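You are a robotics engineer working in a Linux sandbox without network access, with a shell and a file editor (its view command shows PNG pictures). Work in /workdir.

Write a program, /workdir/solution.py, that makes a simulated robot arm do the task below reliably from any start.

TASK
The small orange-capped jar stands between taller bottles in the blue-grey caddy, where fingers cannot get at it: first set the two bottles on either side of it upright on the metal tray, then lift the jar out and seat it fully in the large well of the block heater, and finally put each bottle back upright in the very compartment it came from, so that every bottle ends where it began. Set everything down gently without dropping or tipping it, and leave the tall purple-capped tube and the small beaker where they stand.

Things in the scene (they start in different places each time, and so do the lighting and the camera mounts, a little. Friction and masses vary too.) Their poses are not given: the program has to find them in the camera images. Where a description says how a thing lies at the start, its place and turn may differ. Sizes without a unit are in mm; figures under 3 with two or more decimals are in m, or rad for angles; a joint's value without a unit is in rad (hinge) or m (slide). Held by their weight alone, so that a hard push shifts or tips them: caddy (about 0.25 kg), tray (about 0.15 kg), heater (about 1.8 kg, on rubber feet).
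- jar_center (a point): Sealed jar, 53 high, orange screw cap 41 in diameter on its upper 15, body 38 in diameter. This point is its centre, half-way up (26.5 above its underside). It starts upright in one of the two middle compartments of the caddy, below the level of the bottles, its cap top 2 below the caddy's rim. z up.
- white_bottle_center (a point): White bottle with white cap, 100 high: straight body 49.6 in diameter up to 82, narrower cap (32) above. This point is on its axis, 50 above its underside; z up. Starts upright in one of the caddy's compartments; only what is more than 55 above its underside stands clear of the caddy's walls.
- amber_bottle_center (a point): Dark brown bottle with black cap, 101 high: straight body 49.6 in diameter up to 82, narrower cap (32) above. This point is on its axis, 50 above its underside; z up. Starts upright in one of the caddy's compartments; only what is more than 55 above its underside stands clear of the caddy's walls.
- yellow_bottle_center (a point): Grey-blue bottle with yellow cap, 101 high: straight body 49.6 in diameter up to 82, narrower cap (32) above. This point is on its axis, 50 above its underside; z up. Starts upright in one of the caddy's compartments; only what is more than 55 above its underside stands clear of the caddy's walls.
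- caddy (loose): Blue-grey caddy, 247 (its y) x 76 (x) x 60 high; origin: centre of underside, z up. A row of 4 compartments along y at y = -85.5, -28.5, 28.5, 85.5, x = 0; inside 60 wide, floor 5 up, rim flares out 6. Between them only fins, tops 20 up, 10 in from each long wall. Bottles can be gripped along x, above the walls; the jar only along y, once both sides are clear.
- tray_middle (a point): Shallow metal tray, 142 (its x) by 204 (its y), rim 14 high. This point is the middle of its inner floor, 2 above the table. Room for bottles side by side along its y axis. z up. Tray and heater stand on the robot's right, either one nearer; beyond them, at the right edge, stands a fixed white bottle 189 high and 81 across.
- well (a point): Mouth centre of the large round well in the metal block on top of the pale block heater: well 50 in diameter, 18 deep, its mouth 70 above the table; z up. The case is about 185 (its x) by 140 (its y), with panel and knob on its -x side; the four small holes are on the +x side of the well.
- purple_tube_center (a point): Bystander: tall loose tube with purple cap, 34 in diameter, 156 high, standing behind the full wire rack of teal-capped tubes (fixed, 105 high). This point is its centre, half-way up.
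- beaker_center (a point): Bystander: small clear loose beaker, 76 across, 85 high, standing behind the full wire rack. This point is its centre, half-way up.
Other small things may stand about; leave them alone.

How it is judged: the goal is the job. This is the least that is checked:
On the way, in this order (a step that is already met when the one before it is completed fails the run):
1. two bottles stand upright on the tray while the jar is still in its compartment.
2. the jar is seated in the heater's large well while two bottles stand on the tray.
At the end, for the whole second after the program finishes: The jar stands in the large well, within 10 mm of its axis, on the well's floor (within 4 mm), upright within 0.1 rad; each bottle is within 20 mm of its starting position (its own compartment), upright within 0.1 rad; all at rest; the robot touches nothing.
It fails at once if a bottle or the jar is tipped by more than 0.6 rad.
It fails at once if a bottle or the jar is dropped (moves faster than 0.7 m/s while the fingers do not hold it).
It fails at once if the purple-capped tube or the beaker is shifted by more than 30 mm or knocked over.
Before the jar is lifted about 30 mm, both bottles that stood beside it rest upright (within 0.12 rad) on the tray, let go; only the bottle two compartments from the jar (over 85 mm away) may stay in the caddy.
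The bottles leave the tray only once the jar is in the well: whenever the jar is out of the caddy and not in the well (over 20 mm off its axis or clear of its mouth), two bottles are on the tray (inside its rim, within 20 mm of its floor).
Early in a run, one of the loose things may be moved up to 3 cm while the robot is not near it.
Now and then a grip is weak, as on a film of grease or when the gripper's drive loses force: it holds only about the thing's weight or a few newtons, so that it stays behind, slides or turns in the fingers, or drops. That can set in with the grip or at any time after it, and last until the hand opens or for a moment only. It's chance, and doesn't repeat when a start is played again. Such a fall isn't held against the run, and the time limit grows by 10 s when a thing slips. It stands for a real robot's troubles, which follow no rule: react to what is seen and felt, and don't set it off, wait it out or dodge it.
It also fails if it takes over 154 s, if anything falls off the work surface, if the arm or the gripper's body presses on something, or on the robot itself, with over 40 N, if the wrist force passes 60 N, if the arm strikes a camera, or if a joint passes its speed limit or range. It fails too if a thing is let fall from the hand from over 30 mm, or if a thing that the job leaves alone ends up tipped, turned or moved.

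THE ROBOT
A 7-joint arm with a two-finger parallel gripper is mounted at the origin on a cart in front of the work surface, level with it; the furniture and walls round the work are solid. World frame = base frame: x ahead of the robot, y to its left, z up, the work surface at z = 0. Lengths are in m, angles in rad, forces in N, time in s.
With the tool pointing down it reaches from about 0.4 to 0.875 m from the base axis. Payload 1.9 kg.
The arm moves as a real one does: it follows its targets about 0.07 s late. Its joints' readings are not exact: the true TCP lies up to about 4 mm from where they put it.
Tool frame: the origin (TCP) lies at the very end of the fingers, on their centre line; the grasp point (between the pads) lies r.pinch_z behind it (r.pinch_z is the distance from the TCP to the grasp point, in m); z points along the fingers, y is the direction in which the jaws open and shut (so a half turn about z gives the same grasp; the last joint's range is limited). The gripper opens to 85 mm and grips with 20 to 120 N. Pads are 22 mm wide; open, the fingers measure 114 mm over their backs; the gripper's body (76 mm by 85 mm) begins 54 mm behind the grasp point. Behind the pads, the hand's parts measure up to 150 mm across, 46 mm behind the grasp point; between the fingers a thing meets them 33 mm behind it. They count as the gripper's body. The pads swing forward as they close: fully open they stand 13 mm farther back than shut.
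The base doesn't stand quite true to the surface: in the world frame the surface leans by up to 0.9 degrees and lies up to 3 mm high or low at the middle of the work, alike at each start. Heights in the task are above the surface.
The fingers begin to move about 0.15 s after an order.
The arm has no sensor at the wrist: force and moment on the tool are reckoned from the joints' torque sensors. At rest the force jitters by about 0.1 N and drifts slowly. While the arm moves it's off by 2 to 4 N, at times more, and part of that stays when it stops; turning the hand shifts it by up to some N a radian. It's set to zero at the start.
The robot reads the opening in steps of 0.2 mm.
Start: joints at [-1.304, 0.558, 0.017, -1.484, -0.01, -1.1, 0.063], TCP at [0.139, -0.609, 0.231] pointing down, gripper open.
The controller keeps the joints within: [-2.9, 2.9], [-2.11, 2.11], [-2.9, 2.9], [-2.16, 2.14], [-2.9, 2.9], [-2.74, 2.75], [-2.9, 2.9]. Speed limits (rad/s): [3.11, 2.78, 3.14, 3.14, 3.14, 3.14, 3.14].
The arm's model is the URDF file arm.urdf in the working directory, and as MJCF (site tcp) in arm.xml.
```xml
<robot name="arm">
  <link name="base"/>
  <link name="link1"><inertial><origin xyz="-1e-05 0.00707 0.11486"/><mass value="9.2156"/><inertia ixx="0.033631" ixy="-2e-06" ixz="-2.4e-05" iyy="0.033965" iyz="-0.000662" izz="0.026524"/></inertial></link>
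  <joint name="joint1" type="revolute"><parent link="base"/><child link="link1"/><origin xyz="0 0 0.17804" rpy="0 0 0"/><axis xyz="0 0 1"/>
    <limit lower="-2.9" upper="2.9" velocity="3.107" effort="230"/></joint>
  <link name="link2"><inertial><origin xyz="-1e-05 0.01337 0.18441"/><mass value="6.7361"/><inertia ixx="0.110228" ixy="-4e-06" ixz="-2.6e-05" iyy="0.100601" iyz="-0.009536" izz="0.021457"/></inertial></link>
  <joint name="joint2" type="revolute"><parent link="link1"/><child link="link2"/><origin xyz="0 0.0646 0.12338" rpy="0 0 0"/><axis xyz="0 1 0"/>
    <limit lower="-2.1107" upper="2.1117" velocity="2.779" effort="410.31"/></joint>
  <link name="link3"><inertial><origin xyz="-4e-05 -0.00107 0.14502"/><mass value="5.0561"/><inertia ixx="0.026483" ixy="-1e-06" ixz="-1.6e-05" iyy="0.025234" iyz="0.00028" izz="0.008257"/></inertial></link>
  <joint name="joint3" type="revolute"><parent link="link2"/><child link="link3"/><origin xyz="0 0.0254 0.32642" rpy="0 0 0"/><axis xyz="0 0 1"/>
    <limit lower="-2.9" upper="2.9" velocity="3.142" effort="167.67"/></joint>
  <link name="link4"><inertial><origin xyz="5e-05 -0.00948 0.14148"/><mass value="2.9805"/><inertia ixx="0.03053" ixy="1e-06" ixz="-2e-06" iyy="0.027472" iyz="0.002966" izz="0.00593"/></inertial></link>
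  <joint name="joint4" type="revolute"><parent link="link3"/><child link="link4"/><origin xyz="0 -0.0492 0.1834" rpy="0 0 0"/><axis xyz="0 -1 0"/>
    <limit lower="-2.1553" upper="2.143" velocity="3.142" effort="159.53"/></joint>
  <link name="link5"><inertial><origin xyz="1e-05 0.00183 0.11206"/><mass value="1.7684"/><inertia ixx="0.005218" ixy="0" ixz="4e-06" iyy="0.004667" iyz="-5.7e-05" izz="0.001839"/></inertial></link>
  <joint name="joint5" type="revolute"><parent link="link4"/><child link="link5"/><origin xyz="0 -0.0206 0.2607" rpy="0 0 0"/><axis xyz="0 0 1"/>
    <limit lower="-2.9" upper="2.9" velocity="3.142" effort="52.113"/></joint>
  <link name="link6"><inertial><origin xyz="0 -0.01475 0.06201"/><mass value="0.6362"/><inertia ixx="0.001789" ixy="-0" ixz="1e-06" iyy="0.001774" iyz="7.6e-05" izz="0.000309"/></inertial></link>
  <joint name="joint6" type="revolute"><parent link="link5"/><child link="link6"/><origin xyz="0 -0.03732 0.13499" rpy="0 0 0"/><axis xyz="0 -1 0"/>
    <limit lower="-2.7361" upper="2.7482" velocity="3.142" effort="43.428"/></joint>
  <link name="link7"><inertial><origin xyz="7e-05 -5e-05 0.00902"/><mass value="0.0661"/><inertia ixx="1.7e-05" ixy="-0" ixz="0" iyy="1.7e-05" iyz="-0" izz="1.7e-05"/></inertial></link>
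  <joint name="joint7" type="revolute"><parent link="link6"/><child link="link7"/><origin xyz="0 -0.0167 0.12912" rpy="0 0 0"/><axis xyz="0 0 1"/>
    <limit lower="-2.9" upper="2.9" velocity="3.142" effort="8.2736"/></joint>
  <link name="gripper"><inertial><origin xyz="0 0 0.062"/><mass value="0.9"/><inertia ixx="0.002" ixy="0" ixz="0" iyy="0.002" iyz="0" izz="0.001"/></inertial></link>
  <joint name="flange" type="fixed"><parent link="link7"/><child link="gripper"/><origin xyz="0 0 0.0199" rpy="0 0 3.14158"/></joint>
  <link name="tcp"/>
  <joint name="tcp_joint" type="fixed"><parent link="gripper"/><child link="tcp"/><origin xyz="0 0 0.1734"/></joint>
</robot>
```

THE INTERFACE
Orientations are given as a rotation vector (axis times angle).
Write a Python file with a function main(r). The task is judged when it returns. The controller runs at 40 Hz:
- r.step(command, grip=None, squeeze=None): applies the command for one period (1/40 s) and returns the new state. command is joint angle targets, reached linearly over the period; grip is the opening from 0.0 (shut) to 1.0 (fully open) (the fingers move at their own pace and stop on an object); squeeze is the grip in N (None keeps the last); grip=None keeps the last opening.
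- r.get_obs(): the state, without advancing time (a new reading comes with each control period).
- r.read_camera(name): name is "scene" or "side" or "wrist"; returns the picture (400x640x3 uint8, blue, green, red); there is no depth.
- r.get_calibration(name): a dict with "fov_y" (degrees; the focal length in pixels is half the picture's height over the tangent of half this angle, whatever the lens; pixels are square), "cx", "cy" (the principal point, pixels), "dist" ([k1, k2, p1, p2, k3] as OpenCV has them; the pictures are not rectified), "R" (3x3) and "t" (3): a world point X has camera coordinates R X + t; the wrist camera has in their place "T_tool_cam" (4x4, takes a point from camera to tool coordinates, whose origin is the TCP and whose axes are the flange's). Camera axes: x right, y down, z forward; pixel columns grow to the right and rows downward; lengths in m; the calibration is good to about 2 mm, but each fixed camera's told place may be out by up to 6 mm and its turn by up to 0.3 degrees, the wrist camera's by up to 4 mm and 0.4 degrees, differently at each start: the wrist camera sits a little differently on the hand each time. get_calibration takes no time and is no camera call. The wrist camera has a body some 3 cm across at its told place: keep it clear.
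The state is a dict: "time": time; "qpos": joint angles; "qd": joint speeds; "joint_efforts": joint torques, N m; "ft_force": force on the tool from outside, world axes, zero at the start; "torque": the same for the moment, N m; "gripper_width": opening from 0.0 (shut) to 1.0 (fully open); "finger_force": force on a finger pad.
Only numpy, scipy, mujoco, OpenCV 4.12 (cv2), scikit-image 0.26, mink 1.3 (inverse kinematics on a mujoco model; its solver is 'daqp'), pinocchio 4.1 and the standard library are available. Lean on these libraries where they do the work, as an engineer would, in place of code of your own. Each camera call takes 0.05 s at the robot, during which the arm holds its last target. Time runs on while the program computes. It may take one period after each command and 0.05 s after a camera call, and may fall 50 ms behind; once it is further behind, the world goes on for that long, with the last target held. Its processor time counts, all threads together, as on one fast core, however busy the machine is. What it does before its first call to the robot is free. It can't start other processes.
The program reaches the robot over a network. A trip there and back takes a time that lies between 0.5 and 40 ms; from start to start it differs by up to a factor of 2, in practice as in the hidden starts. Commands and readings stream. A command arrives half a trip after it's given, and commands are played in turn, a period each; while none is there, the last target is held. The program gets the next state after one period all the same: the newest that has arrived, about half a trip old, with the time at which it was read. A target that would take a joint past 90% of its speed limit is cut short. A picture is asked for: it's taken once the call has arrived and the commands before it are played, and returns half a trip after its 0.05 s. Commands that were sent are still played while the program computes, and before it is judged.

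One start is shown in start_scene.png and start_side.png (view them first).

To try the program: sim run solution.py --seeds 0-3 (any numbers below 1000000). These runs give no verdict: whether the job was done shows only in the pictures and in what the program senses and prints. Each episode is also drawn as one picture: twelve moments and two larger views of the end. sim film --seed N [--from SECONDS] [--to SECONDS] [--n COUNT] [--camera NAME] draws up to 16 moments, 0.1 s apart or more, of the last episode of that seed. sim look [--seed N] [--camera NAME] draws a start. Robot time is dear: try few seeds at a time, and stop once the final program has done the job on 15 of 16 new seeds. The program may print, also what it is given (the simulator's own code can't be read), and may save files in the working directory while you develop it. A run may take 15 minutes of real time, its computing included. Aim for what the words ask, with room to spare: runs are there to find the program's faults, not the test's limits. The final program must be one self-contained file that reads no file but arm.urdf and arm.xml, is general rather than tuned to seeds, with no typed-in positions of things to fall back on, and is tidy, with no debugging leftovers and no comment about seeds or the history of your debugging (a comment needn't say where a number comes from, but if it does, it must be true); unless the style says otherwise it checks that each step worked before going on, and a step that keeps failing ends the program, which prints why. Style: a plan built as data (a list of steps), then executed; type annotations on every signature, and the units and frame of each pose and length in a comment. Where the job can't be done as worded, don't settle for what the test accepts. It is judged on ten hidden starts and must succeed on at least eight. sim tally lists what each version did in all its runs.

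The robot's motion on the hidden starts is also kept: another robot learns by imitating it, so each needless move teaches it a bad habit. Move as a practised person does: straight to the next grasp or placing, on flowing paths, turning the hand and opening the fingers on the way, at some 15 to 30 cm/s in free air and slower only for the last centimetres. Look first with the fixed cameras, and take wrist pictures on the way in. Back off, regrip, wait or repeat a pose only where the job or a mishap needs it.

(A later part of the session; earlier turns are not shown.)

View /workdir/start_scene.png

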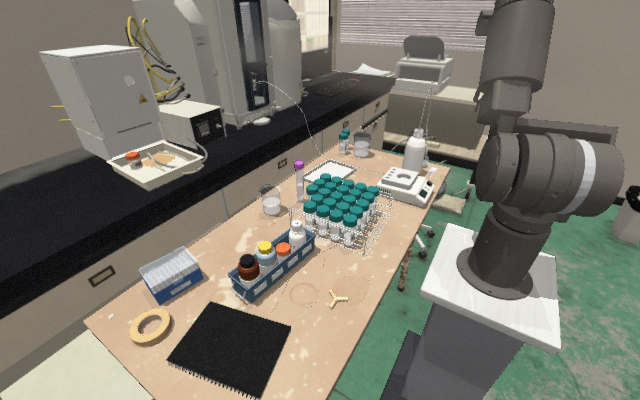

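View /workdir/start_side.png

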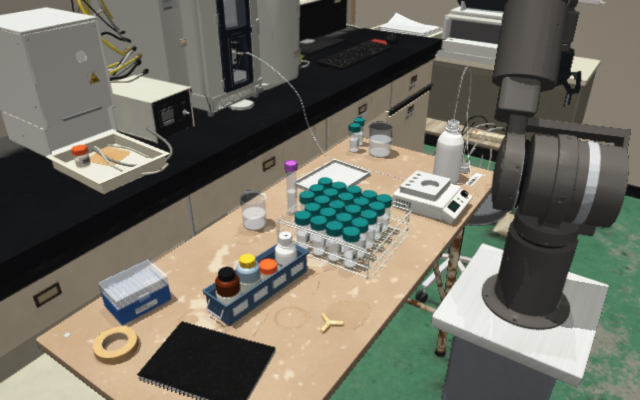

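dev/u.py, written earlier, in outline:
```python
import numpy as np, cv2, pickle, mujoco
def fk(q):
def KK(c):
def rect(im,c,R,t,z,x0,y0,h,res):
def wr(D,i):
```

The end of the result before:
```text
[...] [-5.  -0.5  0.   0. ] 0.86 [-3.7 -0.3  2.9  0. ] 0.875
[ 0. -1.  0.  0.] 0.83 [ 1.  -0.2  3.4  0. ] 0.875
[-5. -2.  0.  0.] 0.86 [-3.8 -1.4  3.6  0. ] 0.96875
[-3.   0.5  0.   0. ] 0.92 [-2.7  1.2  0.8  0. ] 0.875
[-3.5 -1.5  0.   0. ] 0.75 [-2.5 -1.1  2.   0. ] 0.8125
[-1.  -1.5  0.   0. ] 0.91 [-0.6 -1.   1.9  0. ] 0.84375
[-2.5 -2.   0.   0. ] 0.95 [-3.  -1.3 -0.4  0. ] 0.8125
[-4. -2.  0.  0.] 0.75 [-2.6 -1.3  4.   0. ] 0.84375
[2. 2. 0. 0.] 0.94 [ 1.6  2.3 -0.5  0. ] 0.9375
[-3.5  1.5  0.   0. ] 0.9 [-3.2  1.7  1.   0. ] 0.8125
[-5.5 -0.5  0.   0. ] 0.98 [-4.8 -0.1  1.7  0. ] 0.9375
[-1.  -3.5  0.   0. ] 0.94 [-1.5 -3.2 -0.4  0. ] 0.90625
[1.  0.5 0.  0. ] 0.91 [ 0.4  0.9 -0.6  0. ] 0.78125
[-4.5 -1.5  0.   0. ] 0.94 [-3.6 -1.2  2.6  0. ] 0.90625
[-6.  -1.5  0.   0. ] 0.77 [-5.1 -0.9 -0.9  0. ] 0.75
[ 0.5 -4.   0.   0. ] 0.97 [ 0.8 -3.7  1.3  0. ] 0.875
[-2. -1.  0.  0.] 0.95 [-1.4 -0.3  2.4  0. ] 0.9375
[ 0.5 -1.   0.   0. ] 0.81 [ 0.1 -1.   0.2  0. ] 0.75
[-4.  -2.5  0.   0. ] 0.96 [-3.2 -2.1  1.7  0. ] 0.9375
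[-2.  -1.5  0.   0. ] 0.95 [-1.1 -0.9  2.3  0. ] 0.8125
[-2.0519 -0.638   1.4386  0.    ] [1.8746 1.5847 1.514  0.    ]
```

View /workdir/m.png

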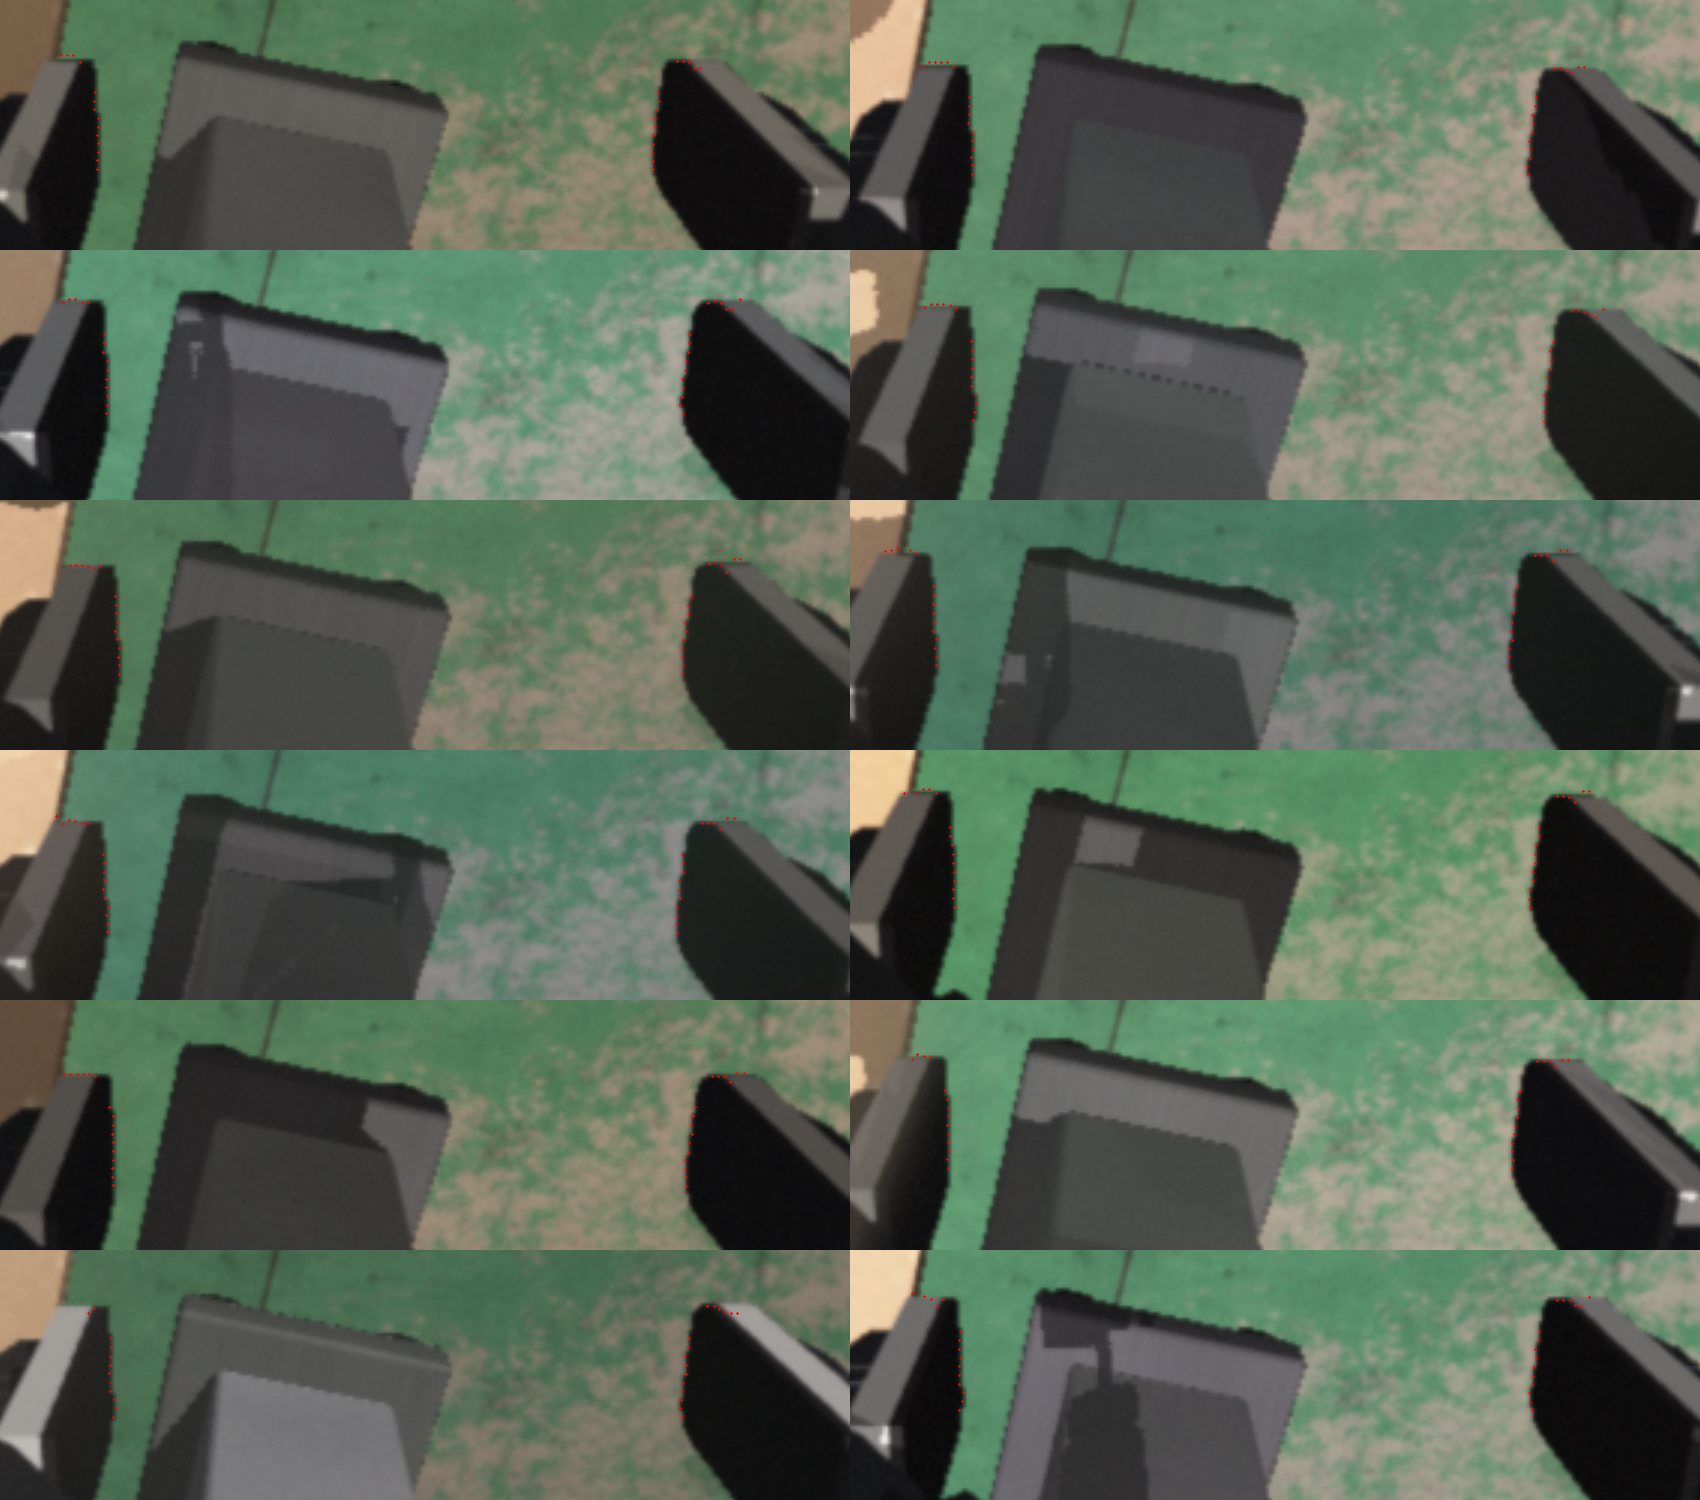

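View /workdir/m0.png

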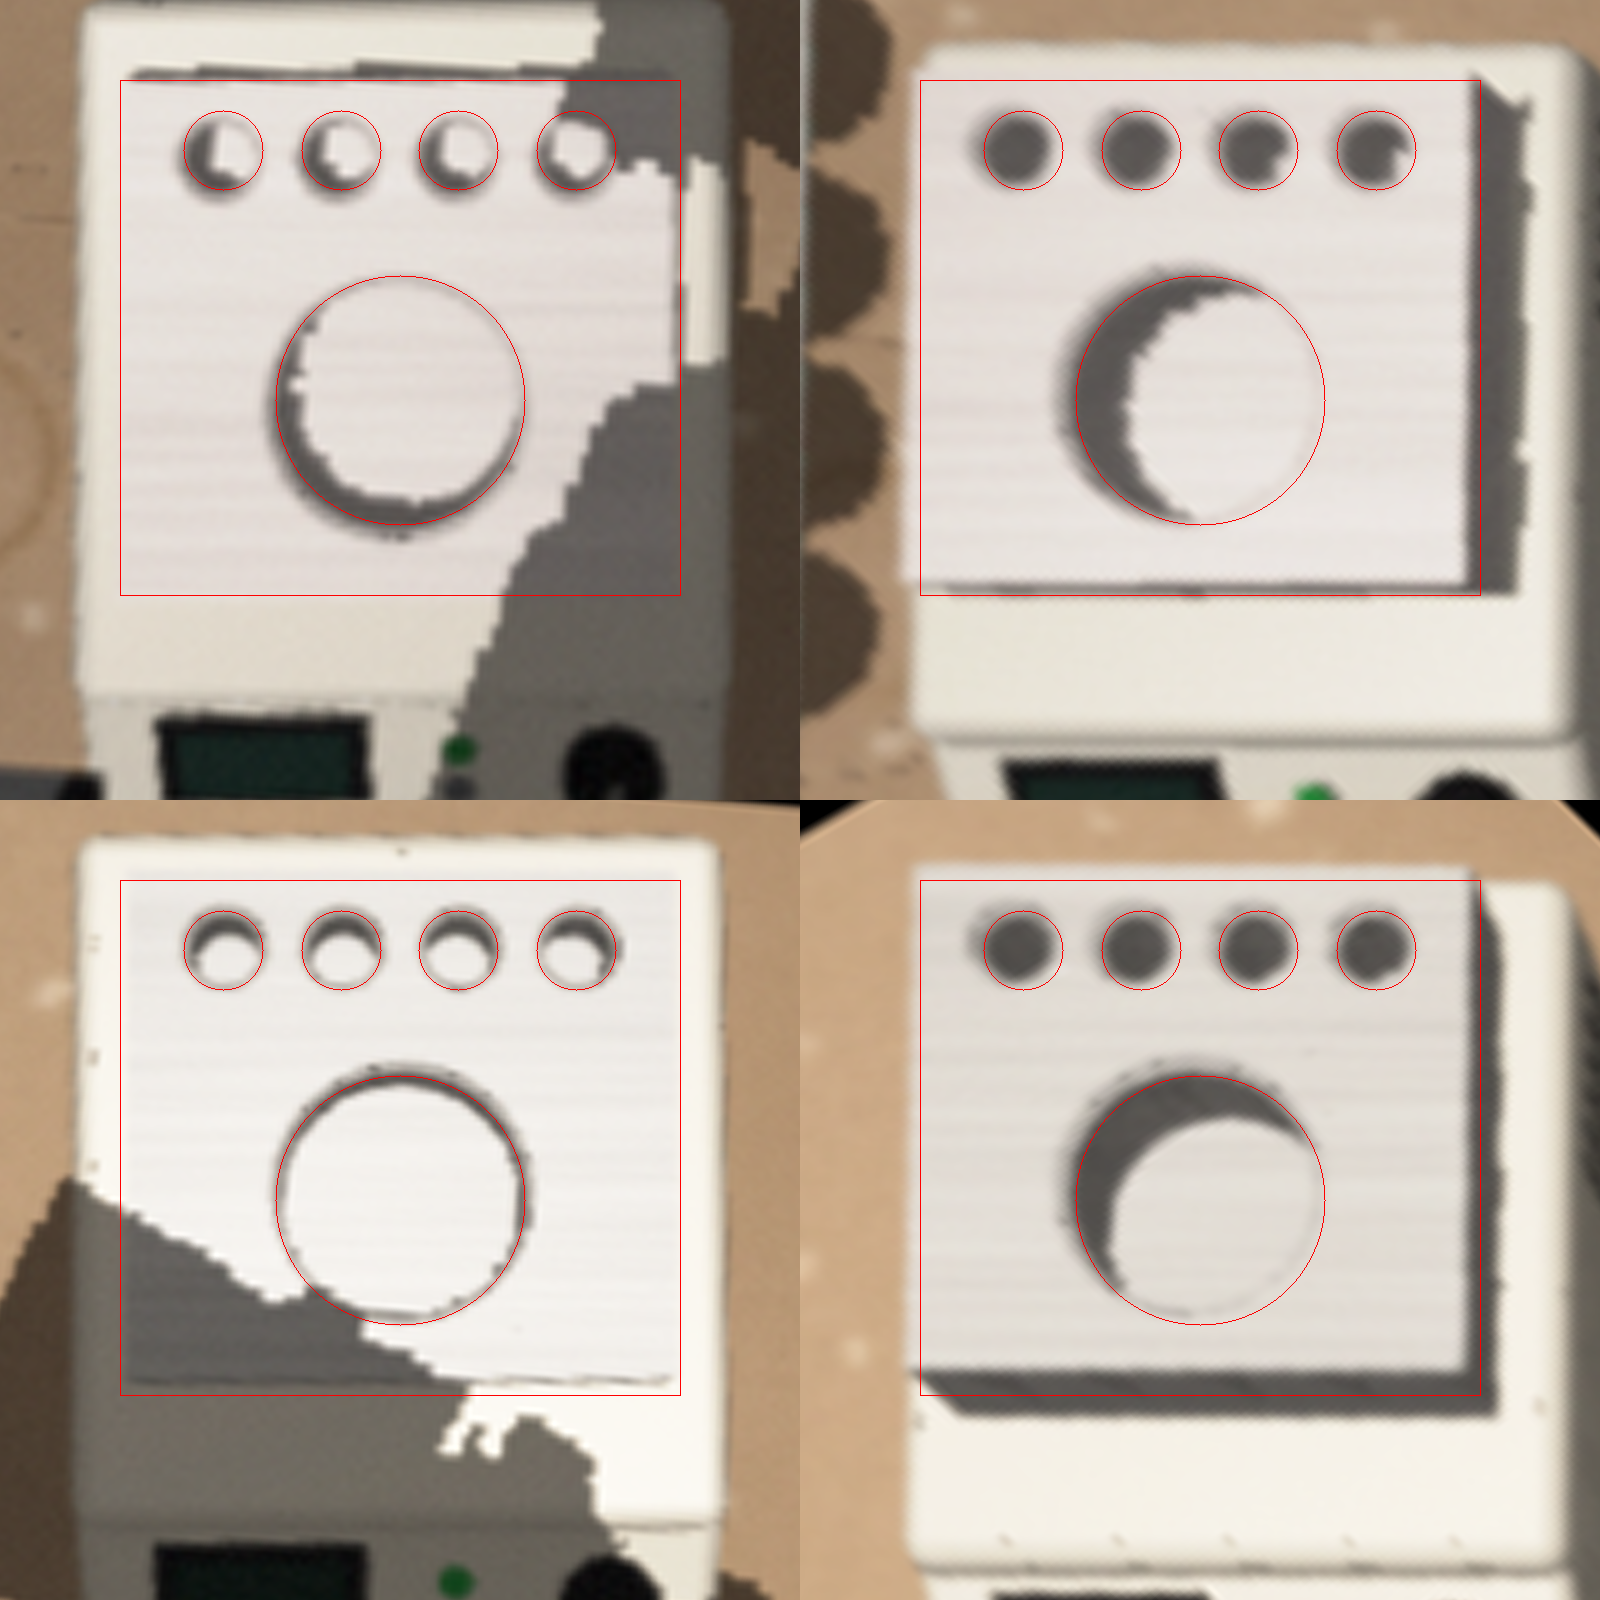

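```bash
cd /workdir; cat > solution.py <<'E'
"""Move the jar from the caddy to the heater, parking the bottles beside it on the tray meanwhile.

Units are m, rad, s and N. A pose is the array (x, y, z, yaw), in the world frame unless said
otherwise. A thing's pose is the middle of its underside; the hand's pose is the TCP, pointing
down, with yaw the heading of the tool's x axis (the jaws move across that heading).
"""
from __future__ import annotations

from collections import deque
from dataclasses import dataclass
from typing import Any, Callable, Sequence

import cv2
import mink
import mujoco
import numpy as np
from scipy.optimize import least_squares

cv2.setNumThreads(1)
Array = np.ndarray


class Failure(Exception):
    """The job cannot go on."""


class Mishap(Exception):
    """A step went wrong in a way that another attempt may mend."""


def spin(yaw: float) -> Array:
    """Rotation matrix of a turn by `yaw` (rad) about z."""
    c, s = np.cos(yaw), np.sin(yaw)
    return np.array([[c, -s, 0.0], [s, c, 0.0], [0.0, 0.0, 1.0]])


def shifted(pose: Array, offset: Sequence[float], turn: float = 0.0) -> Array:
    """`pose` moved by `offset` (m, along its own level axes and up) and turned by `turn` (rad)."""
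    return pose + np.r_[spin(pose[3]) @ offset, turn]


def at_height(pose: Array, z: float) -> Array:
    """`pose` raised or lowered to `z` (m, world)."""
    return np.array([pose[0], pose[1], z, pose[3]])


# ---------------------------------------------------------------------------------------- vision

# Mixes of log(blue, green, red); those that sum to zero do not see shadows. A mix of one row
# is higher inside a shape than outside; with several rows any change counts as an edge.
BLUENESS = np.array([[1.0, -0.7, -0.3]])
COOLNESS = np.array([[1.0, 0.0, -1.0]])
ORANGENESS = np.array([[-0.2, -0.8, 1.0]])
DARKNESS = np.full((1, 3), -1 / 3)
ANY_CHANGE = np.vstack([0.5 * DARKNESS, COOLNESS, 0.5 * ORANGENESS])


@dataclass(frozen=True)
class Shape:
    """An outline to look for. Of each point's two variants, the outermost in a view is used."""

    points: Array  # (2, n, 3), m, in the thing's frame
    normals: Array  # (n, 3), level and outward, in the thing's frame
    mix: Array
    contrast: float  # least change of the mix that counts as an edge


Edges = tuple[Array, Array]  # points and normals, as in Shape


def box(top: Sequence[float], bottom: Sequence[float]) -> Edges:
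    """Silhouette between two rectangles, each (half x, half y, z) in m, in the thing's frame."""
    along_x, along_y = (np.linspace(-0.9, 0.9, int(half / 0.004)) for half in top[:2])
    unit = np.array([(side, t, 0) for side in (-1, 1) for t in along_y]
                    + [(t, side, 0) for side in (-1, 1) for t in along_x])
    return np.array([unit * size + (0, 0, size[2]) for size in (top, bottom)]), np.trunc(unit)


def drum(radius: float, top: float, bottom: float, x: float = 0.0, y: float = 0.0,
         count: int = 40) -> Edges:
    """Silhouette of an upright cylinder (m, in the thing's frame); a circle if it has no height."""
    angles = np.linspace(0, 2 * np.pi, count, endpoint=False)
    normals = np.c_[np.cos(angles), np.sin(angles), np.zeros(count)]
    return np.array([radius * normals + (x, y, z) for z in (top, bottom)]), normals


def pad_edges() -> Edges:
    """Tip and far edge of each open pad, in m, in the tool frame turned over about x (z up)."""
    points, normals = [], []
    for side, slant in ((1, (-0.29, -0.96, 0)), (-1, (-0.61, 0.79, 0))):
        y = side * 0.0425
        points += [(x, y, 0.013) for x in np.linspace(-0.006, 0.006, 10)]
        points += [(-0.011, y, z) for z in np.linspace(0.019, 0.035, 6)]
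        normals += [(0, -side, 0)] * 10 + [slant] * 6
    return np.array([points, points]), np.array(normals)


def shape_of(parts: Sequence[Edges], mix: Array, contrast: float) -> Shape:
    return Shape(np.concatenate([part[0] for part in parts], axis=1),
                 np.concatenate([part[1] for part in parts]), mix, contrast)


PADS = shape_of([pad_edges()], DARKNESS, 0.2)
BOTTLE_SHAPE = shape_of([drum(0.016, 0.1005, 0.1005), drum(0.0248, 0.080, 0.0)], ANY_CHANGE, 0.04)
JAR_SHAPE = shape_of([drum(0.0205, 0.053, 0.038)], ORANGENESS, 0.15)
FIXTURES = {
    "caddy": shape_of([box((0.038, 0.1235, 0.060), (0.032, 0.1175, 0.0))], BLUENESS, 0.10),
    "tray": shape_of([box((0.071, 0.102, 0.014), (0.068, 0.099, 0.0))], COOLNESS, 0.06),
    # The heater's frame lies on the table under the well.
    "heater": shape_of([drum(0.0256, 0.070, 0.070, count=56)]
                       + [drum(0.0078, 0.070, 0.070, 0.050, y, 14)
                          for y in (-0.03525, -0.01175, 0.01175, 0.03525)], DARKNESS, 0.03),
}


class View:
    """An undistorted picture and the place it was taken from."""

    def __init__(self, image: Array, calibration: dict[str, Any], camera: Array) -> None:
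        """`camera` (4x4, m) takes camera coordinates to the frame in which poses are sought."""
        focal = image.shape[0] / 2 / np.tan(np.radians(calibration["fov_y"]) / 2)
        lens = np.array([[focal, 0, calibration["cx"]], [0, focal, calibration["cy"]], [0, 0, 1]])
        image = cv2.undistort(image, lens, np.asarray(calibration["dist"]))
        self.logs = cv2.LUT(image, np.log(np.arange(256, dtype=np.float32) + 12))
        self.matrix = lens @ np.linalg.inv(camera)[:3]
        self.eye = camera[:3, 3]

    def project(self, points: Array) -> Array:
        """Pixels of `points` (m)."""
        rays = points @ self.matrix[:, :3].T + self.matrix[:, 3]
        return rays[..., :2] / rays[..., 2:]

    def sample(self, points: Array, mix: Array) -> Array:
        """The mix at a grid of `points` (m); NaN outside the picture."""
        pixels = self.project(points).astype(np.float32)
        return cv2.remap(self.logs, pixels, None, cv2.INTER_LINEAR, borderValue=(np.nan,) * 3) @ mix.T

    def outline(self, shape: Shape, pose: Array) -> Array:
        """The points (m, in the thing's frame) that form its outline when it is at `pose`."""
        rays = shape.points @ spin(pose[3]).T + pose[:3] - self.eye
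        outward = (rays * (shape.normals @ spin(pose[3]).T)).sum(-1) / -rays[..., 2]
        return shape.points[outward.argmax(0), np.arange(len(shape.normals))]

    def search(self, shape: Shape, guess: Array, span: float, turn: float,
               cell: float) -> tuple[Array, float]:
        """Best pose within `span` (m) and `turn` (rad) of `guess`, on a grid of `cell` (m).

        Its score, up to 1, says how well the picture's edges line up with the outline.
        """
        steps = int(span / cell)
        margin = int(np.linalg.norm(shape.points[..., :2], axis=-1).max() / cell) + 2
        size, window = 2 * (steps + margin) + 1, 2 * steps + 1
        signed = len(shape.mix) == 1
        feature = cv2.transform(self.logs, shape.mix)
        fields = {}  # by height: the edge directions in that level plane, as complex numbers
        for z in np.unique(shape.points[..., 2]):
            x0, y0 = guess[:2] - (steps + margin) * cell
            plane = np.array([[cell, 0, x0], [0, cell, y0], [0, 0, guess[2] + z], [0, 0, 1]])
            flat = cv2.warpPerspective(feature, self.matrix @ plane, (size, size),
                                       flags=cv2.INTER_LINEAR | cv2.WARP_INVERSE_MAP,
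                                       borderMode=cv2.BORDER_REPLICATE)
            flat = cv2.GaussianBlur(flat, (3, 3), 0)
            slope = cv2.Sobel(flat, -1, 1, 0, scale=0.25) + 1j * cv2.Sobel(flat, -1, 0, 1, scale=0.25)
            slope = slope.reshape(size, size, -1)
            power = (np.abs(slope) ** 2).sum(-1) + shape.contrast ** 2
            fields[z] = -slope[..., 0] / np.sqrt(power) if signed else (slope ** 2).sum(-1) / power
        best, best_score = guess, -1.0
        for yaw in guess[3] + 0.06 * np.arange(-int(turn / 0.06), int(turn / 0.06) + 1):
            points = self.outline(shape, np.r_[guess[:3], yaw]) @ spin(yaw).T
            normals = (shape.normals @ (1, -1j, 0) * np.exp(-1j * yaw)) ** (1 if signed else 2)
            cells = np.rint(points[:, :2] / cell).astype(int) + margin
            votes = np.zeros((window, window), np.complex64)
            for (i, j), z, normal in zip(cells, points[:, 2], normals.astype(np.complex64)):
                votes += fields[z][j:j + window, i:i + window] * normal
            _, score, _, peak = cv2.minMaxLoc(votes.real / len(points))
            if score > best_score:
                best = np.r_[guess[:2] + (np.array(peak) - steps) * cell, guess[2], yaw]
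                best_score = score
        return best, best_score

    def fit(self, shape: Shape, guess: Array, slack: Sequence[float],
            reaches: Sequence[float]) -> tuple[Array, float]:
        """`guess` fitted to the edges within each of `reaches` (m) of the outline in turn.

        `slack` (m, m, m, rad) is how far each part of the guess may be out. Also returns the
        share of the outline that lies on an edge.
        """
        pose, change = guess, np.zeros(4)
        for reach in reaches:
            local = self.outline(shape, pose)
            points, normals = local @ spin(pose[3]).T + pose[:3], shape.normals @ spin(pose[3]).T
            along = self.project(points + 1e-3 * np.cross(normals, (0, 0, 1))) - self.project(points)
            across = along[:, ::-1] * (1, -1) / np.linalg.norm(along, axis=1, keepdims=True)
            offsets = 0.00025 * np.arange(-int(reach / 0.00025) - 3, int(reach / 0.00025) + 4)
            profile = self.sample(points[:, None] + offsets[:, None] * normals[:, None], shape.mix)
            fall = np.nan_to_num(profile[:, :-6] - profile[:, 6:])
            fall = fall[..., 0] if len(shape.mix) == 1 else np.linalg.norm(fall, axis=-1)
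            found = fall.max(1) > shape.contrast
            edges = self.project(points + offsets[3:-3][fall.argmax(1), None] * normals)

            def misfit(trial: Array) -> Array:
                moved = guess + trial * slack
                pixels = self.project(local @ spin(moved[3]).T + moved[:3])
                return np.r_[((pixels - edges) * across).sum(1) * found, 0.5 * trial]

            result = least_squares(misfit, change, loss="cauchy", f_scale=0.7, max_nfev=10, ftol=1e-3)
            change = result.x
            pose = guess + change * slack
        return pose, float(np.mean(found & (np.abs(result.fun[:-4]) < 1.2)))


# ---------------------------------------------------------------------------------------- motion

PERIOD = 0.025  # s
FULL_OPENING = 0.085  # m
SQUEEZE = 40.0  # N
CRUISE_SPEED, LOOK_SPEED, TOUCH_SPEED = 0.28, 0.06, 0.02  # m/s
ACCELERATION = 0.8  # m/s^2
TURN_RATE = 1.3  # rad/s
TRIM_GAIN = 5.0  # 1/s, of the loop that takes up the joints' friction


def curve(*controls: Array) -> Array:
    """Poses along the Bezier curve with these control poses."""
    t = np.linspace(0, 1, 61)[:, None]
    points = list(controls)
    while len(points) > 1:
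        points = [(1 - t) * a + t * b for a, b in zip(points, points[1:])]
    return points[0]


def turning(path: Array, start: float, end: float) -> Array:
    """`path` with its yaw eased from `start` to `end` (rad) as it travels sideways."""
    travel = np.r_[0, np.cumsum(np.linalg.norm(np.diff(path[:, :2], axis=0), axis=1))]
    share = travel / travel[-1] if travel[-1] > 0.005 else np.linspace(0, 1, len(path))
    return np.c_[path[:, :3], start + (end - start) * share * share * (3 - 2 * share)]


class Arm:
    """Cartesian moves with the tool pointing down, the gripper, and the wrist camera."""

    def __init__(self, robot: Any) -> None:
        self.robot = robot
        model = mujoco.MjModel.from_xml_path("arm.xml")
        self.solver, self.gauge = mink.Configuration(model), mink.Configuration(model)
        self.limits = [mink.ConfigurationLimit(model, min_distance_from_limits=0.02)]
        self.reach_task = mink.FrameTask("tcp", "site", position_cost=1.0, orientation_cost=1.0)
        self.elbow_task = mink.PostureTask(model, cost=np.array([0, 0, 0.01, 0, 0, 0, 0]))
        self.state = robot.get_obs()
        joints = np.array(self.state["qpos"])
        self.solver.update(joints)
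        self.elbow_task.set_target(joints)
        self.wanted = deque([joints] * 5, maxlen=5)  # the last joint targets, oldest first
        self.trim = np.zeros(7)  # rad, added to the joint targets
        self.pose = self.measured()  # the hand's commanded pose
        self.speed = 0.0  # m/s, commanded
        self.opening = FULL_OPENING  # m, commanded
        self.calibration = robot.get_calibration("wrist")
        self.mount = np.array(self.calibration["T_tool_cam"])  # 4x4, m, camera to tool

    def tool(self, joints: Array) -> Array:
        """The tool frame (4x4, m, tool to world) at these joint angles."""
        self.gauge.update(joints)
        return self.gauge.get_transform_frame_to_world("tcp", "site").as_matrix()

    def measured(self) -> Array:
        """The hand's pose by the joints' readings."""
        tool = self.tool(self.state["qpos"])
        return np.r_[tool[:3, 3], np.arctan2(tool[1, 0], tool[0, 0])]

    @property
    def width(self) -> float:
        """The measured opening (m)."""
        return self.state["gripper_width"] * FULL_OPENING

    def send(self, pose: Array) -> None:
        """Command the hand's `pose` for one period."""
        rotation = mink.SO3.from_matrix(spin(pose[3]) @ np.diag([1.0, -1.0, -1.0]))
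        self.reach_task.set_target(mink.SE3.from_rotation_and_translation(rotation, pose[:3]))
        for _ in range(2):
            step = mink.solve_ik(self.solver, [self.reach_task, self.elbow_task], 1.0, "daqp",
                                 damping=1e-5, limits=self.limits)
            self.solver.integrate_inplace(step, 1.0)
        due = (self.wanted[1] + self.wanted[2]) / 2  # where the lagging arm should be by now
        self.trim = np.clip(self.trim + TRIM_GAIN * PERIOD * (due - self.state["qpos"]), -0.015, 0.015)
        self.wanted.append(self.solver.q)
        self.pose = pose
        self.state = self.robot.step(self.solver.q + self.trim,
                                     grip=self.opening / FULL_OPENING, squeeze=SQUEEZE)

    def follow(self, path: Array, end_speed: float = 0.0, slow_for: float = 0.0,
               stop: Callable[[], bool] | None = None) -> bool:
        """Move along `path` (poses), its last `slow_for` (m) at touching speed.

        Returns whether `stop` cut the move short.
        """
        lengths = np.linalg.norm(np.diff(path, axis=0) * (1, 1, 1, 0.02), axis=1)
        marks = np.r_[0, np.cumsum(lengths)]
        s = np.linspace(0, max(marks[-1], 1e-4), max(int(marks[-1] / 0.002), 4))
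        poses = np.column_stack([np.interp(s, marks, column) for column in path.T])
        heading = np.gradient(poses, s, axis=0)
        bend = np.linalg.norm(np.gradient(heading[:, :3], s, axis=0), axis=1)
        speeds = np.minimum.reduce([np.full(len(s), CRUISE_SPEED),
                                    np.sqrt(ACCELERATION / (bend + 1e-6)),
                                    TURN_RATE / (np.abs(heading[:, 3]) + 1e-6)])
        if slow_for:
            speeds = np.minimum(speeds, TOUCH_SPEED + 6.0 * np.maximum(s[-1] - slow_for - s, 0))
        speeds[0], speeds[-1] = self.speed, end_speed
        gain = 2 * ACCELERATION * s  # limit speeding up, then slowing down
        squares = np.minimum.accumulate(speeds ** 2 - gain) + gain
        squares = np.minimum.accumulate((squares + gain)[::-1])[::-1] - gain
        speeds = np.sqrt(np.maximum(squares, 0))
        times = np.r_[0, np.cumsum(2 * np.diff(s) / (speeds[1:] + speeds[:-1]))]
        for t in np.linspace(0, times[-1], int(np.ceil(times[-1] / PERIOD)) + 1)[1:]:
            self.speed = float(np.interp(t, times, speeds))
            self.send(np.array([np.interp(t, times, column) for column in poses.T]))
            if stop is not None and stop():
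                self.speed = 0.0
                return True
        return False

    def wait(self, done: Callable[[], bool], limit: float) -> bool:
        """Hold still until `done`, for `limit` (s) at most; returns whether it came true."""
        for _ in range(int(limit / PERIOD)):
            self.send(self.pose)
            if done():
                return True
        return False

    def calibrate(self) -> None:
        """Correct the wrist camera's told place by where it sees the fully open pads."""
        over = np.diag([1.0, -1.0, -1.0, 1.0])
        view = View(self.robot.read_camera("wrist"), self.calibration, over @ self.mount)
        rough, _ = view.search(PADS, np.zeros(4), 0.007, 0.0, 0.0005)
        error, share = view.fit(PADS, rough, (0.01, 0.01, 0.01, 0.0), (0.002, 0.001))
        print("pads", error, share)
        if share > 0.6:
            self.mount[:3, 3] -= over[:3, :3] @ error[:3]

    def look(self) -> View:
        """A wrist picture, placed by the joints' readings just before and after it."""
        before = self.state
        image = self.robot.read_camera("wrist")
        self.state = after = self.robot.get_obs()
        share = np.clip(1 - 0.05 / max(after["time"] - before["time"], 0.05), 0, 1)
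        joints = (1 - share) * np.array(before["qpos"]) + share * np.array(after["qpos"])
        self.wanted.extend([self.wanted[-1]] * 3)
        return View(image, self.calibration, self.tool(joints) @ self.mount)


# ---------------------------------------------------------------------------------------- the plan

@dataclass(frozen=True)
class Item:
    """A thing to carry. Lengths in m; heights above its underside."""

    name: str
    shape: Shape
    width: float  # where it is gripped
    grip_height: float  # of the TCP


@dataclass(frozen=True)
class Spot:
    """A place for an item to stand."""

    fixture: str
    offset: tuple[float, float, float]  # m, of the item's underside, in the fixture's frame
    hand_yaw: float  # rad, of the hand, from the fixture's yaw


@dataclass(frozen=True)
class Transfer:
    """One step of the plan."""

    item: Item
    source: Spot
    target: Spot


COMPARTMENTS = (-0.0855, -0.0285, 0.0285, 0.0855)  # m, along the caddy's y
CADDY_FLOOR, TRAY_FLOOR, WELL_FLOOR = 0.005, 0.002, 0.052  # m above the table
ACROSS = np.pi / 2  # rad: the hand's yaw at which the jaws move along a fixture's x


def build_plan(jar_compartment: int, tray_x: float) -> list[Transfer]:
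    """The whole job; the bottles are parked at `tray_x` (m, in the tray's frame)."""
    jar = Item("jar", JAR_SHAPE, 0.041, 0.027)
    left = Item("bottle left of the jar", BOTTLE_SHAPE, 0.0496, 0.061)
    right = Item("bottle right of the jar", BOTTLE_SHAPE, 0.0496, 0.061)
    jar_home, left_home, right_home = (
        Spot("caddy", (0.0, COMPARTMENTS[jar_compartment + side], CADDY_FLOOR), yaw)
        for side, yaw in ((0, 0.0), (1, ACROSS), (-1, ACROSS)))
    tray_far, tray_near = (Spot("tray", (tray_x, y, TRAY_FLOOR), ACROSS) for y in (-0.04, 0.04))
    well = Spot("heater", (0.0, 0.0, WELL_FLOOR), ACROSS)
    return [
        Transfer(left, left_home, tray_far),
        Transfer(right, right_home, tray_near),
        Transfer(jar, jar_home, well),
        Transfer(right, tray_near, right_home),
        Transfer(left, tray_far, left_home),
    ]


# ---------------------------------------------------------------------------------------- the job

# Middles of the regions that are searched (poses), and how far round them (m).
LEFT_SIDE, RIGHT_SIDE, SIDE_SPAN = np.array([0.53, 0.25, 0, 0]), np.array([0.53, -0.22, 0, 0]), 0.22
SURVEY_HEIGHT = 0.38  # m, world z of the TCP: above the fixed white bottle and its hose
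CARRY_HEIGHT = 0.25  # m, world z of the TCP: a held bottle clears the purple-capped tube
GATE_HEIGHT = 0.18  # m, world z of the TCP: below it the hand moves straight up and down
CORNER = 0.10  # m, level length of the bend between a vertical stretch and the carry
LEAST_RADIUS = 0.45  # m from the base axis, for setting a bottle down
FINGER_ROOM = 0.022  # m, of the opening beyond an item's width
TOUCH_FORCE = 4.0  # N


class Job:
    """What is known of the scene, and the moves that carry out the plan."""

    def __init__(self, robot: Any) -> None:
        self.robot = robot
        self.arm = Arm(robot)
        self.fixtures: dict[str, Array] = {}  # poses

    def locate(self, spot: Spot) -> Array:
        """The pose of an item on `spot`, with the hand's yaw."""
        return shifted(self.fixtures[spot.fixture], spot.offset, spot.hand_yaw)

    def find_caddy(self) -> None:
        sightings = []
        for name in ("scene", "side"):
            calibration = self.robot.get_calibration(name)
            to_camera = np.vstack([np.c_[calibration["R"], calibration["t"]], (0, 0, 0, 1)])
            view = View(self.robot.read_camera(name), calibration, np.linalg.inv(to_camera))
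            sightings.append(view.search(FIXTURES["caddy"], LEFT_SIDE, SIDE_SPAN, 0.9, 0.005))
        print(sightings)
        self.fixtures["caddy"], score = max(sightings, key=lambda sighting: sighting[1])
        if score < 0.35:
            raise Failure("the fixed cameras do not see the caddy")

    def sight(self, view: View, name: str, span: float, turn: float, height_slack: float) -> bool:
        shape = FIXTURES[name]
        cell = 0.002 if name == "heater" else 0.004
        rough, score = view.search(shape, self.fixtures[name], span, turn, cell)
        pose, share = view.fit(shape, rough, (0.01, 0.01, height_slack, 0.1), (0.005, 0.002))
        print(f"  t={self.arm.state['time']:.1f} {name}", pose.round(4), round(score, 2), round(share, 2))
        if score > 0.4:
            self.fixtures[name] = pose
        return score > 0.4

    def survey(self) -> list[Transfer]:
        """Find everything on the way to the caddy, and build the plan."""
        arm = self.arm
        self.find_caddy()
        arm.calibrate()
        start, caddy = arm.pose, self.fixtures["caddy"]
        above = at_height(RIGHT_SIDE, SURVEY_HEIGHT)
        end = at_height(caddy, CARRY_HEIGHT)
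        heading = (end - start) * (1, 1, 0, 0)
        way_in = curve(start, at_height(start + 0.3 * (above - start), SURVEY_HEIGHT + 0.03),
                       above - 0.2 * heading, above)
        way_on = curve(above, above + 0.2 * heading, end + (0, -0.08, 0.05, 0), end)
        path = turning(np.vstack([way_in, way_on]), start[3], caddy[3] + ACROSS)
        arm.follow(path[:len(way_in)], LOOK_SPEED)
        view = arm.look()
        for name in ("tray", "heater"):
            self.fixtures[name] = RIGHT_SIDE
            if not self.sight(view, name, SIDE_SPAN, 0.45, 0.003):
                raise Failure(f"the wrist camera does not see the {name}")
        arm.follow(path[len(way_in):], LOOK_SPEED)
        view = arm.look()
        if not self.sight(view, "caddy", 0.06, 0.25, 0.01):
            raise Failure("the wrist camera does not see the caddy")
        caddy, tray = self.fixtures["caddy"], self.fixtures["tray"]
        scores = {i: view.search(JAR_SHAPE, shifted(caddy, (0, COMPARTMENTS[i], CADDY_FLOOR)),
                                 0.01, 0.0, 0.001)[1] for i in (1, 2)}
        print(scores)
        tray_x = float(np.clip(LEAST_RADIUS - np.hypot(*shifted(tray, (0, 0.04, 0))[:2]), 0, 0.03))
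        return build_plan(max(scores, key=scores.get), tray_x)

    def approach(self, goal: Array, stop: Callable[[], bool] | None = None) -> bool:
        arm = self.arm
        start = arm.pose
        way = (goal - start) * (1, 1, 0, 0)
        bend = way * min(CORNER / (np.linalg.norm(way) + 1e-9), 0.5)
        gate = at_height(start, max(start[2], GATE_HEIGHT))
        first, second = at_height(start, CARRY_HEIGHT), at_height(goal, CARRY_HEIGHT)
        path = np.vstack([curve(start, gate), curve(gate, first, first + bend),
                          curve(second - bend, second, at_height(goal, GATE_HEIGHT))[:37]])
        return arm.follow(turning(path, start[3], goal[3]), LOOK_SPEED, stop=stop)

    def way_down(self, goal: Array, gate: float) -> Array:
        start = self.arm.pose
        bend = curve(start, at_height(goal, (2 * start[2] + gate) / 3), at_height(goal, gate))
        return np.vstack([bend, curve(bend[-1], goal)])

    def pick(self, item: Item, spot: Spot, looked: bool) -> None:
        arm = self.arm
        arm.opening = item.width + FINGER_ROOM
        if not looked:
            self.approach(self.locate(spot))
            view = arm.look()
            self.sight(view, spot.fixture, 0.04, 0.13, 0.001)
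            print("  item", view.search(item.shape, self.locate(spot), 0.015, 0, 0.001), self.locate(spot))
        goal = shifted(self.locate(spot), (0, 0, item.grip_height))
        arm.follow(self.way_down(goal, 0.14), slow_for=0.001)
        print("  at", (arm.measured() - goal).round(4))
        arm.opening = 0.0
        arm.wait(lambda: arm.state["finger_force"] > 0.6 * SQUEEZE, 1.2)
        print("  gripped", (arm.measured() - goal).round(4), arm.width, arm.state["finger_force"])
        if abs(arm.width - item.width) > 0.003:
            raise Failure("no grip")

    def place(self, item: Item, spot: Spot) -> None:
        arm = self.arm
        if self.approach(self.locate(spot), lambda: arm.width < item.width - 0.003):
            arm.wait(lambda: False, 1.0)
            arm.look()
            raise Failure("slipped")
        view = arm.look()
        self.sight(view, spot.fixture, 0.04, 0.13, 0.002)
        goal = shifted(self.locate(spot), (0, 0, item.grip_height))
        forces: deque[float] = deque([arm.state["ft_force"][2]] * 16, maxlen=16)

        def touched() -> bool:
            forces.append(arm.state["ft_force"][2])
            return forces[-1] - np.median(forces) > TOUCH_FORCE

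        hit = arm.follow(self.way_down(shifted(goal, (0, 0, -0.010)), GATE_HEIGHT), slow_for=0.014, stop=touched)
        print("  touch", hit, (arm.measured() - goal).round(4))
        arm.pose = at_height(arm.pose, arm.measured()[2])
        arm.opening = item.width + FINGER_ROOM
        arm.wait(lambda: arm.width > item.width + 0.008, 1.0)

    def run(self) -> None:
        for index, step in enumerate(self.survey()):
            print(step.item.name)
            self.pick(step.item, step.source, index == 0)
            self.place(step.item, step.target)
        self.arm.follow(curve(self.arm.pose, at_height(self.arm.pose, 0.22)))
        self.arm.look()


def main(r: Any) -> None:
    try:
        Job(r).run()
    except Failure as failure:
        print(f"Stopped: {failure}")
E
mkdir -p logs; cat > dev/wrap.py <<'E'
import sys, os, pickle, time, traceback, numpy as np
os.chdir('/workdir'); sys.path.insert(0,'/workdir')
import solution
class Tap:
    def __init__(s,r): s.r=r; s.log=[]; s.pics=[]; s.pinch_z=r.pinch_z; s.last=None
    def get_obs(s): return s.r.get_obs()
    def get_calibration(s,n): return s.r.get_calibration(n)
    def step(s,q,grip=None,squeeze=None):
        o=s.r.step(q,grip=grip,squeeze=squeeze); s.log.append((np.array(q),grip,o,s.job.arm.pose.copy())); s.last=o; return o
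    def read_camera(s,n):
        im=s.r.read_camera(n); s.pics.append((n,im,s.last,s.r.get_obs(),s.job.arm.mount.copy(),dict(s.job.fixtures))); return im
def main(r):
    t=Tap(r); init=solution.Job.__init__
    def hook(self,robot): t.job=self; init(self,robot)
    solution.Job.__init__=hook
    try: solution.main(t)
    except Exception: traceback.print_exc(file=sys.stdout)
    solution.Job.__init__=init
    cal={n:r.get_calibration(n) for n in ('scene','side','wrist')}
    name='%08d'%(int(abs(cal['scene']['t'][0])*1e8))
    pickle.dump(dict(log=t.log,pics=t.pics,cal=cal),open(f'/workdir/logs/{name}.pkl','wb')); print('log',name)
E
cat > dev/e.py <<'E'
from u import *
import sys;sys.path.insert(0,'/workdir')
from solution import *
D=pickle.load(open(f'dev/sv_0.pkl','rb'));c=D['cal']['wrist']
F=np.diag([1.,-1,-1,1]);R=[]
ims=[cv2.imread(f'pics/look_{i}.png') for i in range(9,33)]+[pickle.load(open(f'dev/sv_{k}.pkl','rb'))['wrist'] for k in (0,1)]
for im in ims:
    v=View(im,c,F@c['T_tool_cam']);p,s=v.search(PADS,np.zeros(4),.007,0,.0005);p2,f=v.fit(PADS,p,np.array([.01,.01,.01,0]),(.002,.001));print(p*1e3,round(s,2),(p2*1e3).round(1),f);R.append(p2)
print(np.mean(R,0)*1e3,np.std(R,0)*1e3)
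for k in (0,1):
    D=pickle.load(open(f'dev/sv_{k}.pkl','rb'))
    for i in (0,1,2,7,8):
        im,o,_=D['pics'][i];v=View(im,c,fk(o['qpos'])@c['T_tool_cam']);p,s=v.search(FIXTURES['heater'],RIGHT_SIDE,.22,.45,.002);print(p,s,v.fit(FIXTURES['heater'],p,(.01,.01,.003,.1),(.005,.002)))
E
python dev/e.py
```

```text
[-1.   1.5  0.   0. ] 0.92 [-1.5  1.6 -1.4  0. ] 0.96875
[-1.5 -2.   0.   0. ] 0.96 [-2.7 -2.  -0.4  0. ] 0.96875
[ 1.5 -1.   0.   0. ] 0.84 [ 1.9 -0.6  3.   0. ] 0.96875
[ 0.5 -3.5  0.   0. ] 0.85 [ 0.4 -2.9  2.3  0. ] 0.96875
[-1. -2.  0.  0.] 0.95 [-1.  -1.8  0.9  0. ] 1.0
[1.5 2.5 0.  0. ] 0.71 [1.3 2.7 2.8 0. ] 0.96875
[-2.  -0.5  0.   0. ] 0.8 [-1.5 -0.2  2.8  0. ] 1.0
[ 2.  -0.5  0.   0. ] 0.71 [ 2.8 -0.2  3.3  0. ] 0.96875
[-2. -2.  0.  0.] 0.76 [-1.7 -1.5  3.3  0. ] 1.0
[0. 1. 0. 0.] 0.97 [-0.5  1.2  0.6  0. ] 0.96875
[ 1.  -1.5  0.   0. ] 0.89 [ 0.9 -1.1  1.9  0. ] 0.96875
[ 2. -1.  0.  0.] 0.93 [ 1.9 -0.9  1.8  0. ] 0.96875
[ 0.5 -1.5  0.   0. ] 0.97 [-0.5 -1.4 -0.6  0. ] 0.96875
[ 0. -1.  0.  0.] 0.69 [-0.3 -1.2  4.   0. ] 1.0
[4.5 2.  0.  0. ] 0.93 [ 3.9  2.2 -0.8  0. ] 0.9375
[-0.5  1.5  0.   0. ] 0.97 [-0.9  1.6  0.9  0. ] 1.0
[-2.5 -0.5  0.   0. ] 0.96 [-2.4 -0.1  1.6  0. ] 1.0
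[ 1. -3.  0.  0.] 0.96 [ 0.8 -3.2 -0.5  0. ] 0.96875
[3. 1. 0. 0.] 0.95 [ 2.3  0.9 -0.8  0. ] 0.96875
[-2.  -1.5  0.   0. ] 0.92 [-1.3 -1.3  2.3  0. ] 1.0
[-0.5 -1.   0.   0. ] 0.96 [-1.6 -1.  -1.2  0. ] 1.0
[ 2.5 -4.   0.   0. ] 0.96 [ 2.5 -3.7  1.3  0. ] 0.9375
[ 0.5 -0.5  0.   0. ] 0.91 [ 0.9 -0.4  2.3  0. ] 0.96875
[ 5. -1.  0.  0.] 0.94 [ 4.  -1.  -0.1  0. ] 0.9375
[-1.5 -2.5  0.   0. ] 0.96 [-1.1 -2.1  1.5  0. ] 0.96875
[ 1.  -1.5  0.   0. ] 0.92 [ 1.  -1.   2.2  0. ] 0.96875
[ 0.2952 -0.6713  1.2733  0.    ] [1.8489 1.57   1.5364 0.    ]
[ 0.432 -0.212  0.     0.12 ] 0.8842498660087585 (array([ 0.433 , -0.207 , -0.0059,  0.0805]), 0.7589285714285714)
[ 0.436 -0.21   0.     0.06 ] 0.7344533205032349 (array([ 0.4349, -0.2105, -0.0043,  0.064 ]), 0.9464285714285714)
[ 0.438 -0.21   0.     0.06 ] 0.7460842728614807 (array([ 0.4384, -0.2115, -0.0045,  0.071 ]), 0.9017857142857143)
[ 0.436 -0.21   0.     0.06 ] 0.5487626194953918 (array([ 0.4347, -0.2099, -0.0047,  0.0588]), 0.8392857142857143)
[ 0.44 -0.21  0.    0.06] 0.43328574299812317 (array([ 0.4356, -0.2111, -0.0064,  0.0501]), 0.5267857142857143)
[ 0.608 -0.236  0.     0.12 ] 0.8994216322898865 (array([ 0.615 , -0.228 , -0.0134,  0.0825]), 0.7321428571428571)
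[ 0.61  -0.232  0.     0.06 ] 0.6468518376350403 (array([ 0.6108, -0.2324, -0.0065,  0.0804]), 0.9464285714285714)
[ 0.61 -0.23  0.    0.06] 0.7571256756782532 (array([ 0.6138, -0.2335, -0.01  ,  0.0889]), 0.8660714285714286)
[ 0.376 -0.054  0.    -0.12 ] 0.5451342463493347 (array([ 0.3787, -0.0566,  0.0032, -0.1289]), 0.42857142857142855)
[ 0.646 -0.2    0.     0.12 ] 0.5186723470687866 (array([ 0.6492, -0.2009,  0.0166,  0.1093]), 0.36607142857142855)
```

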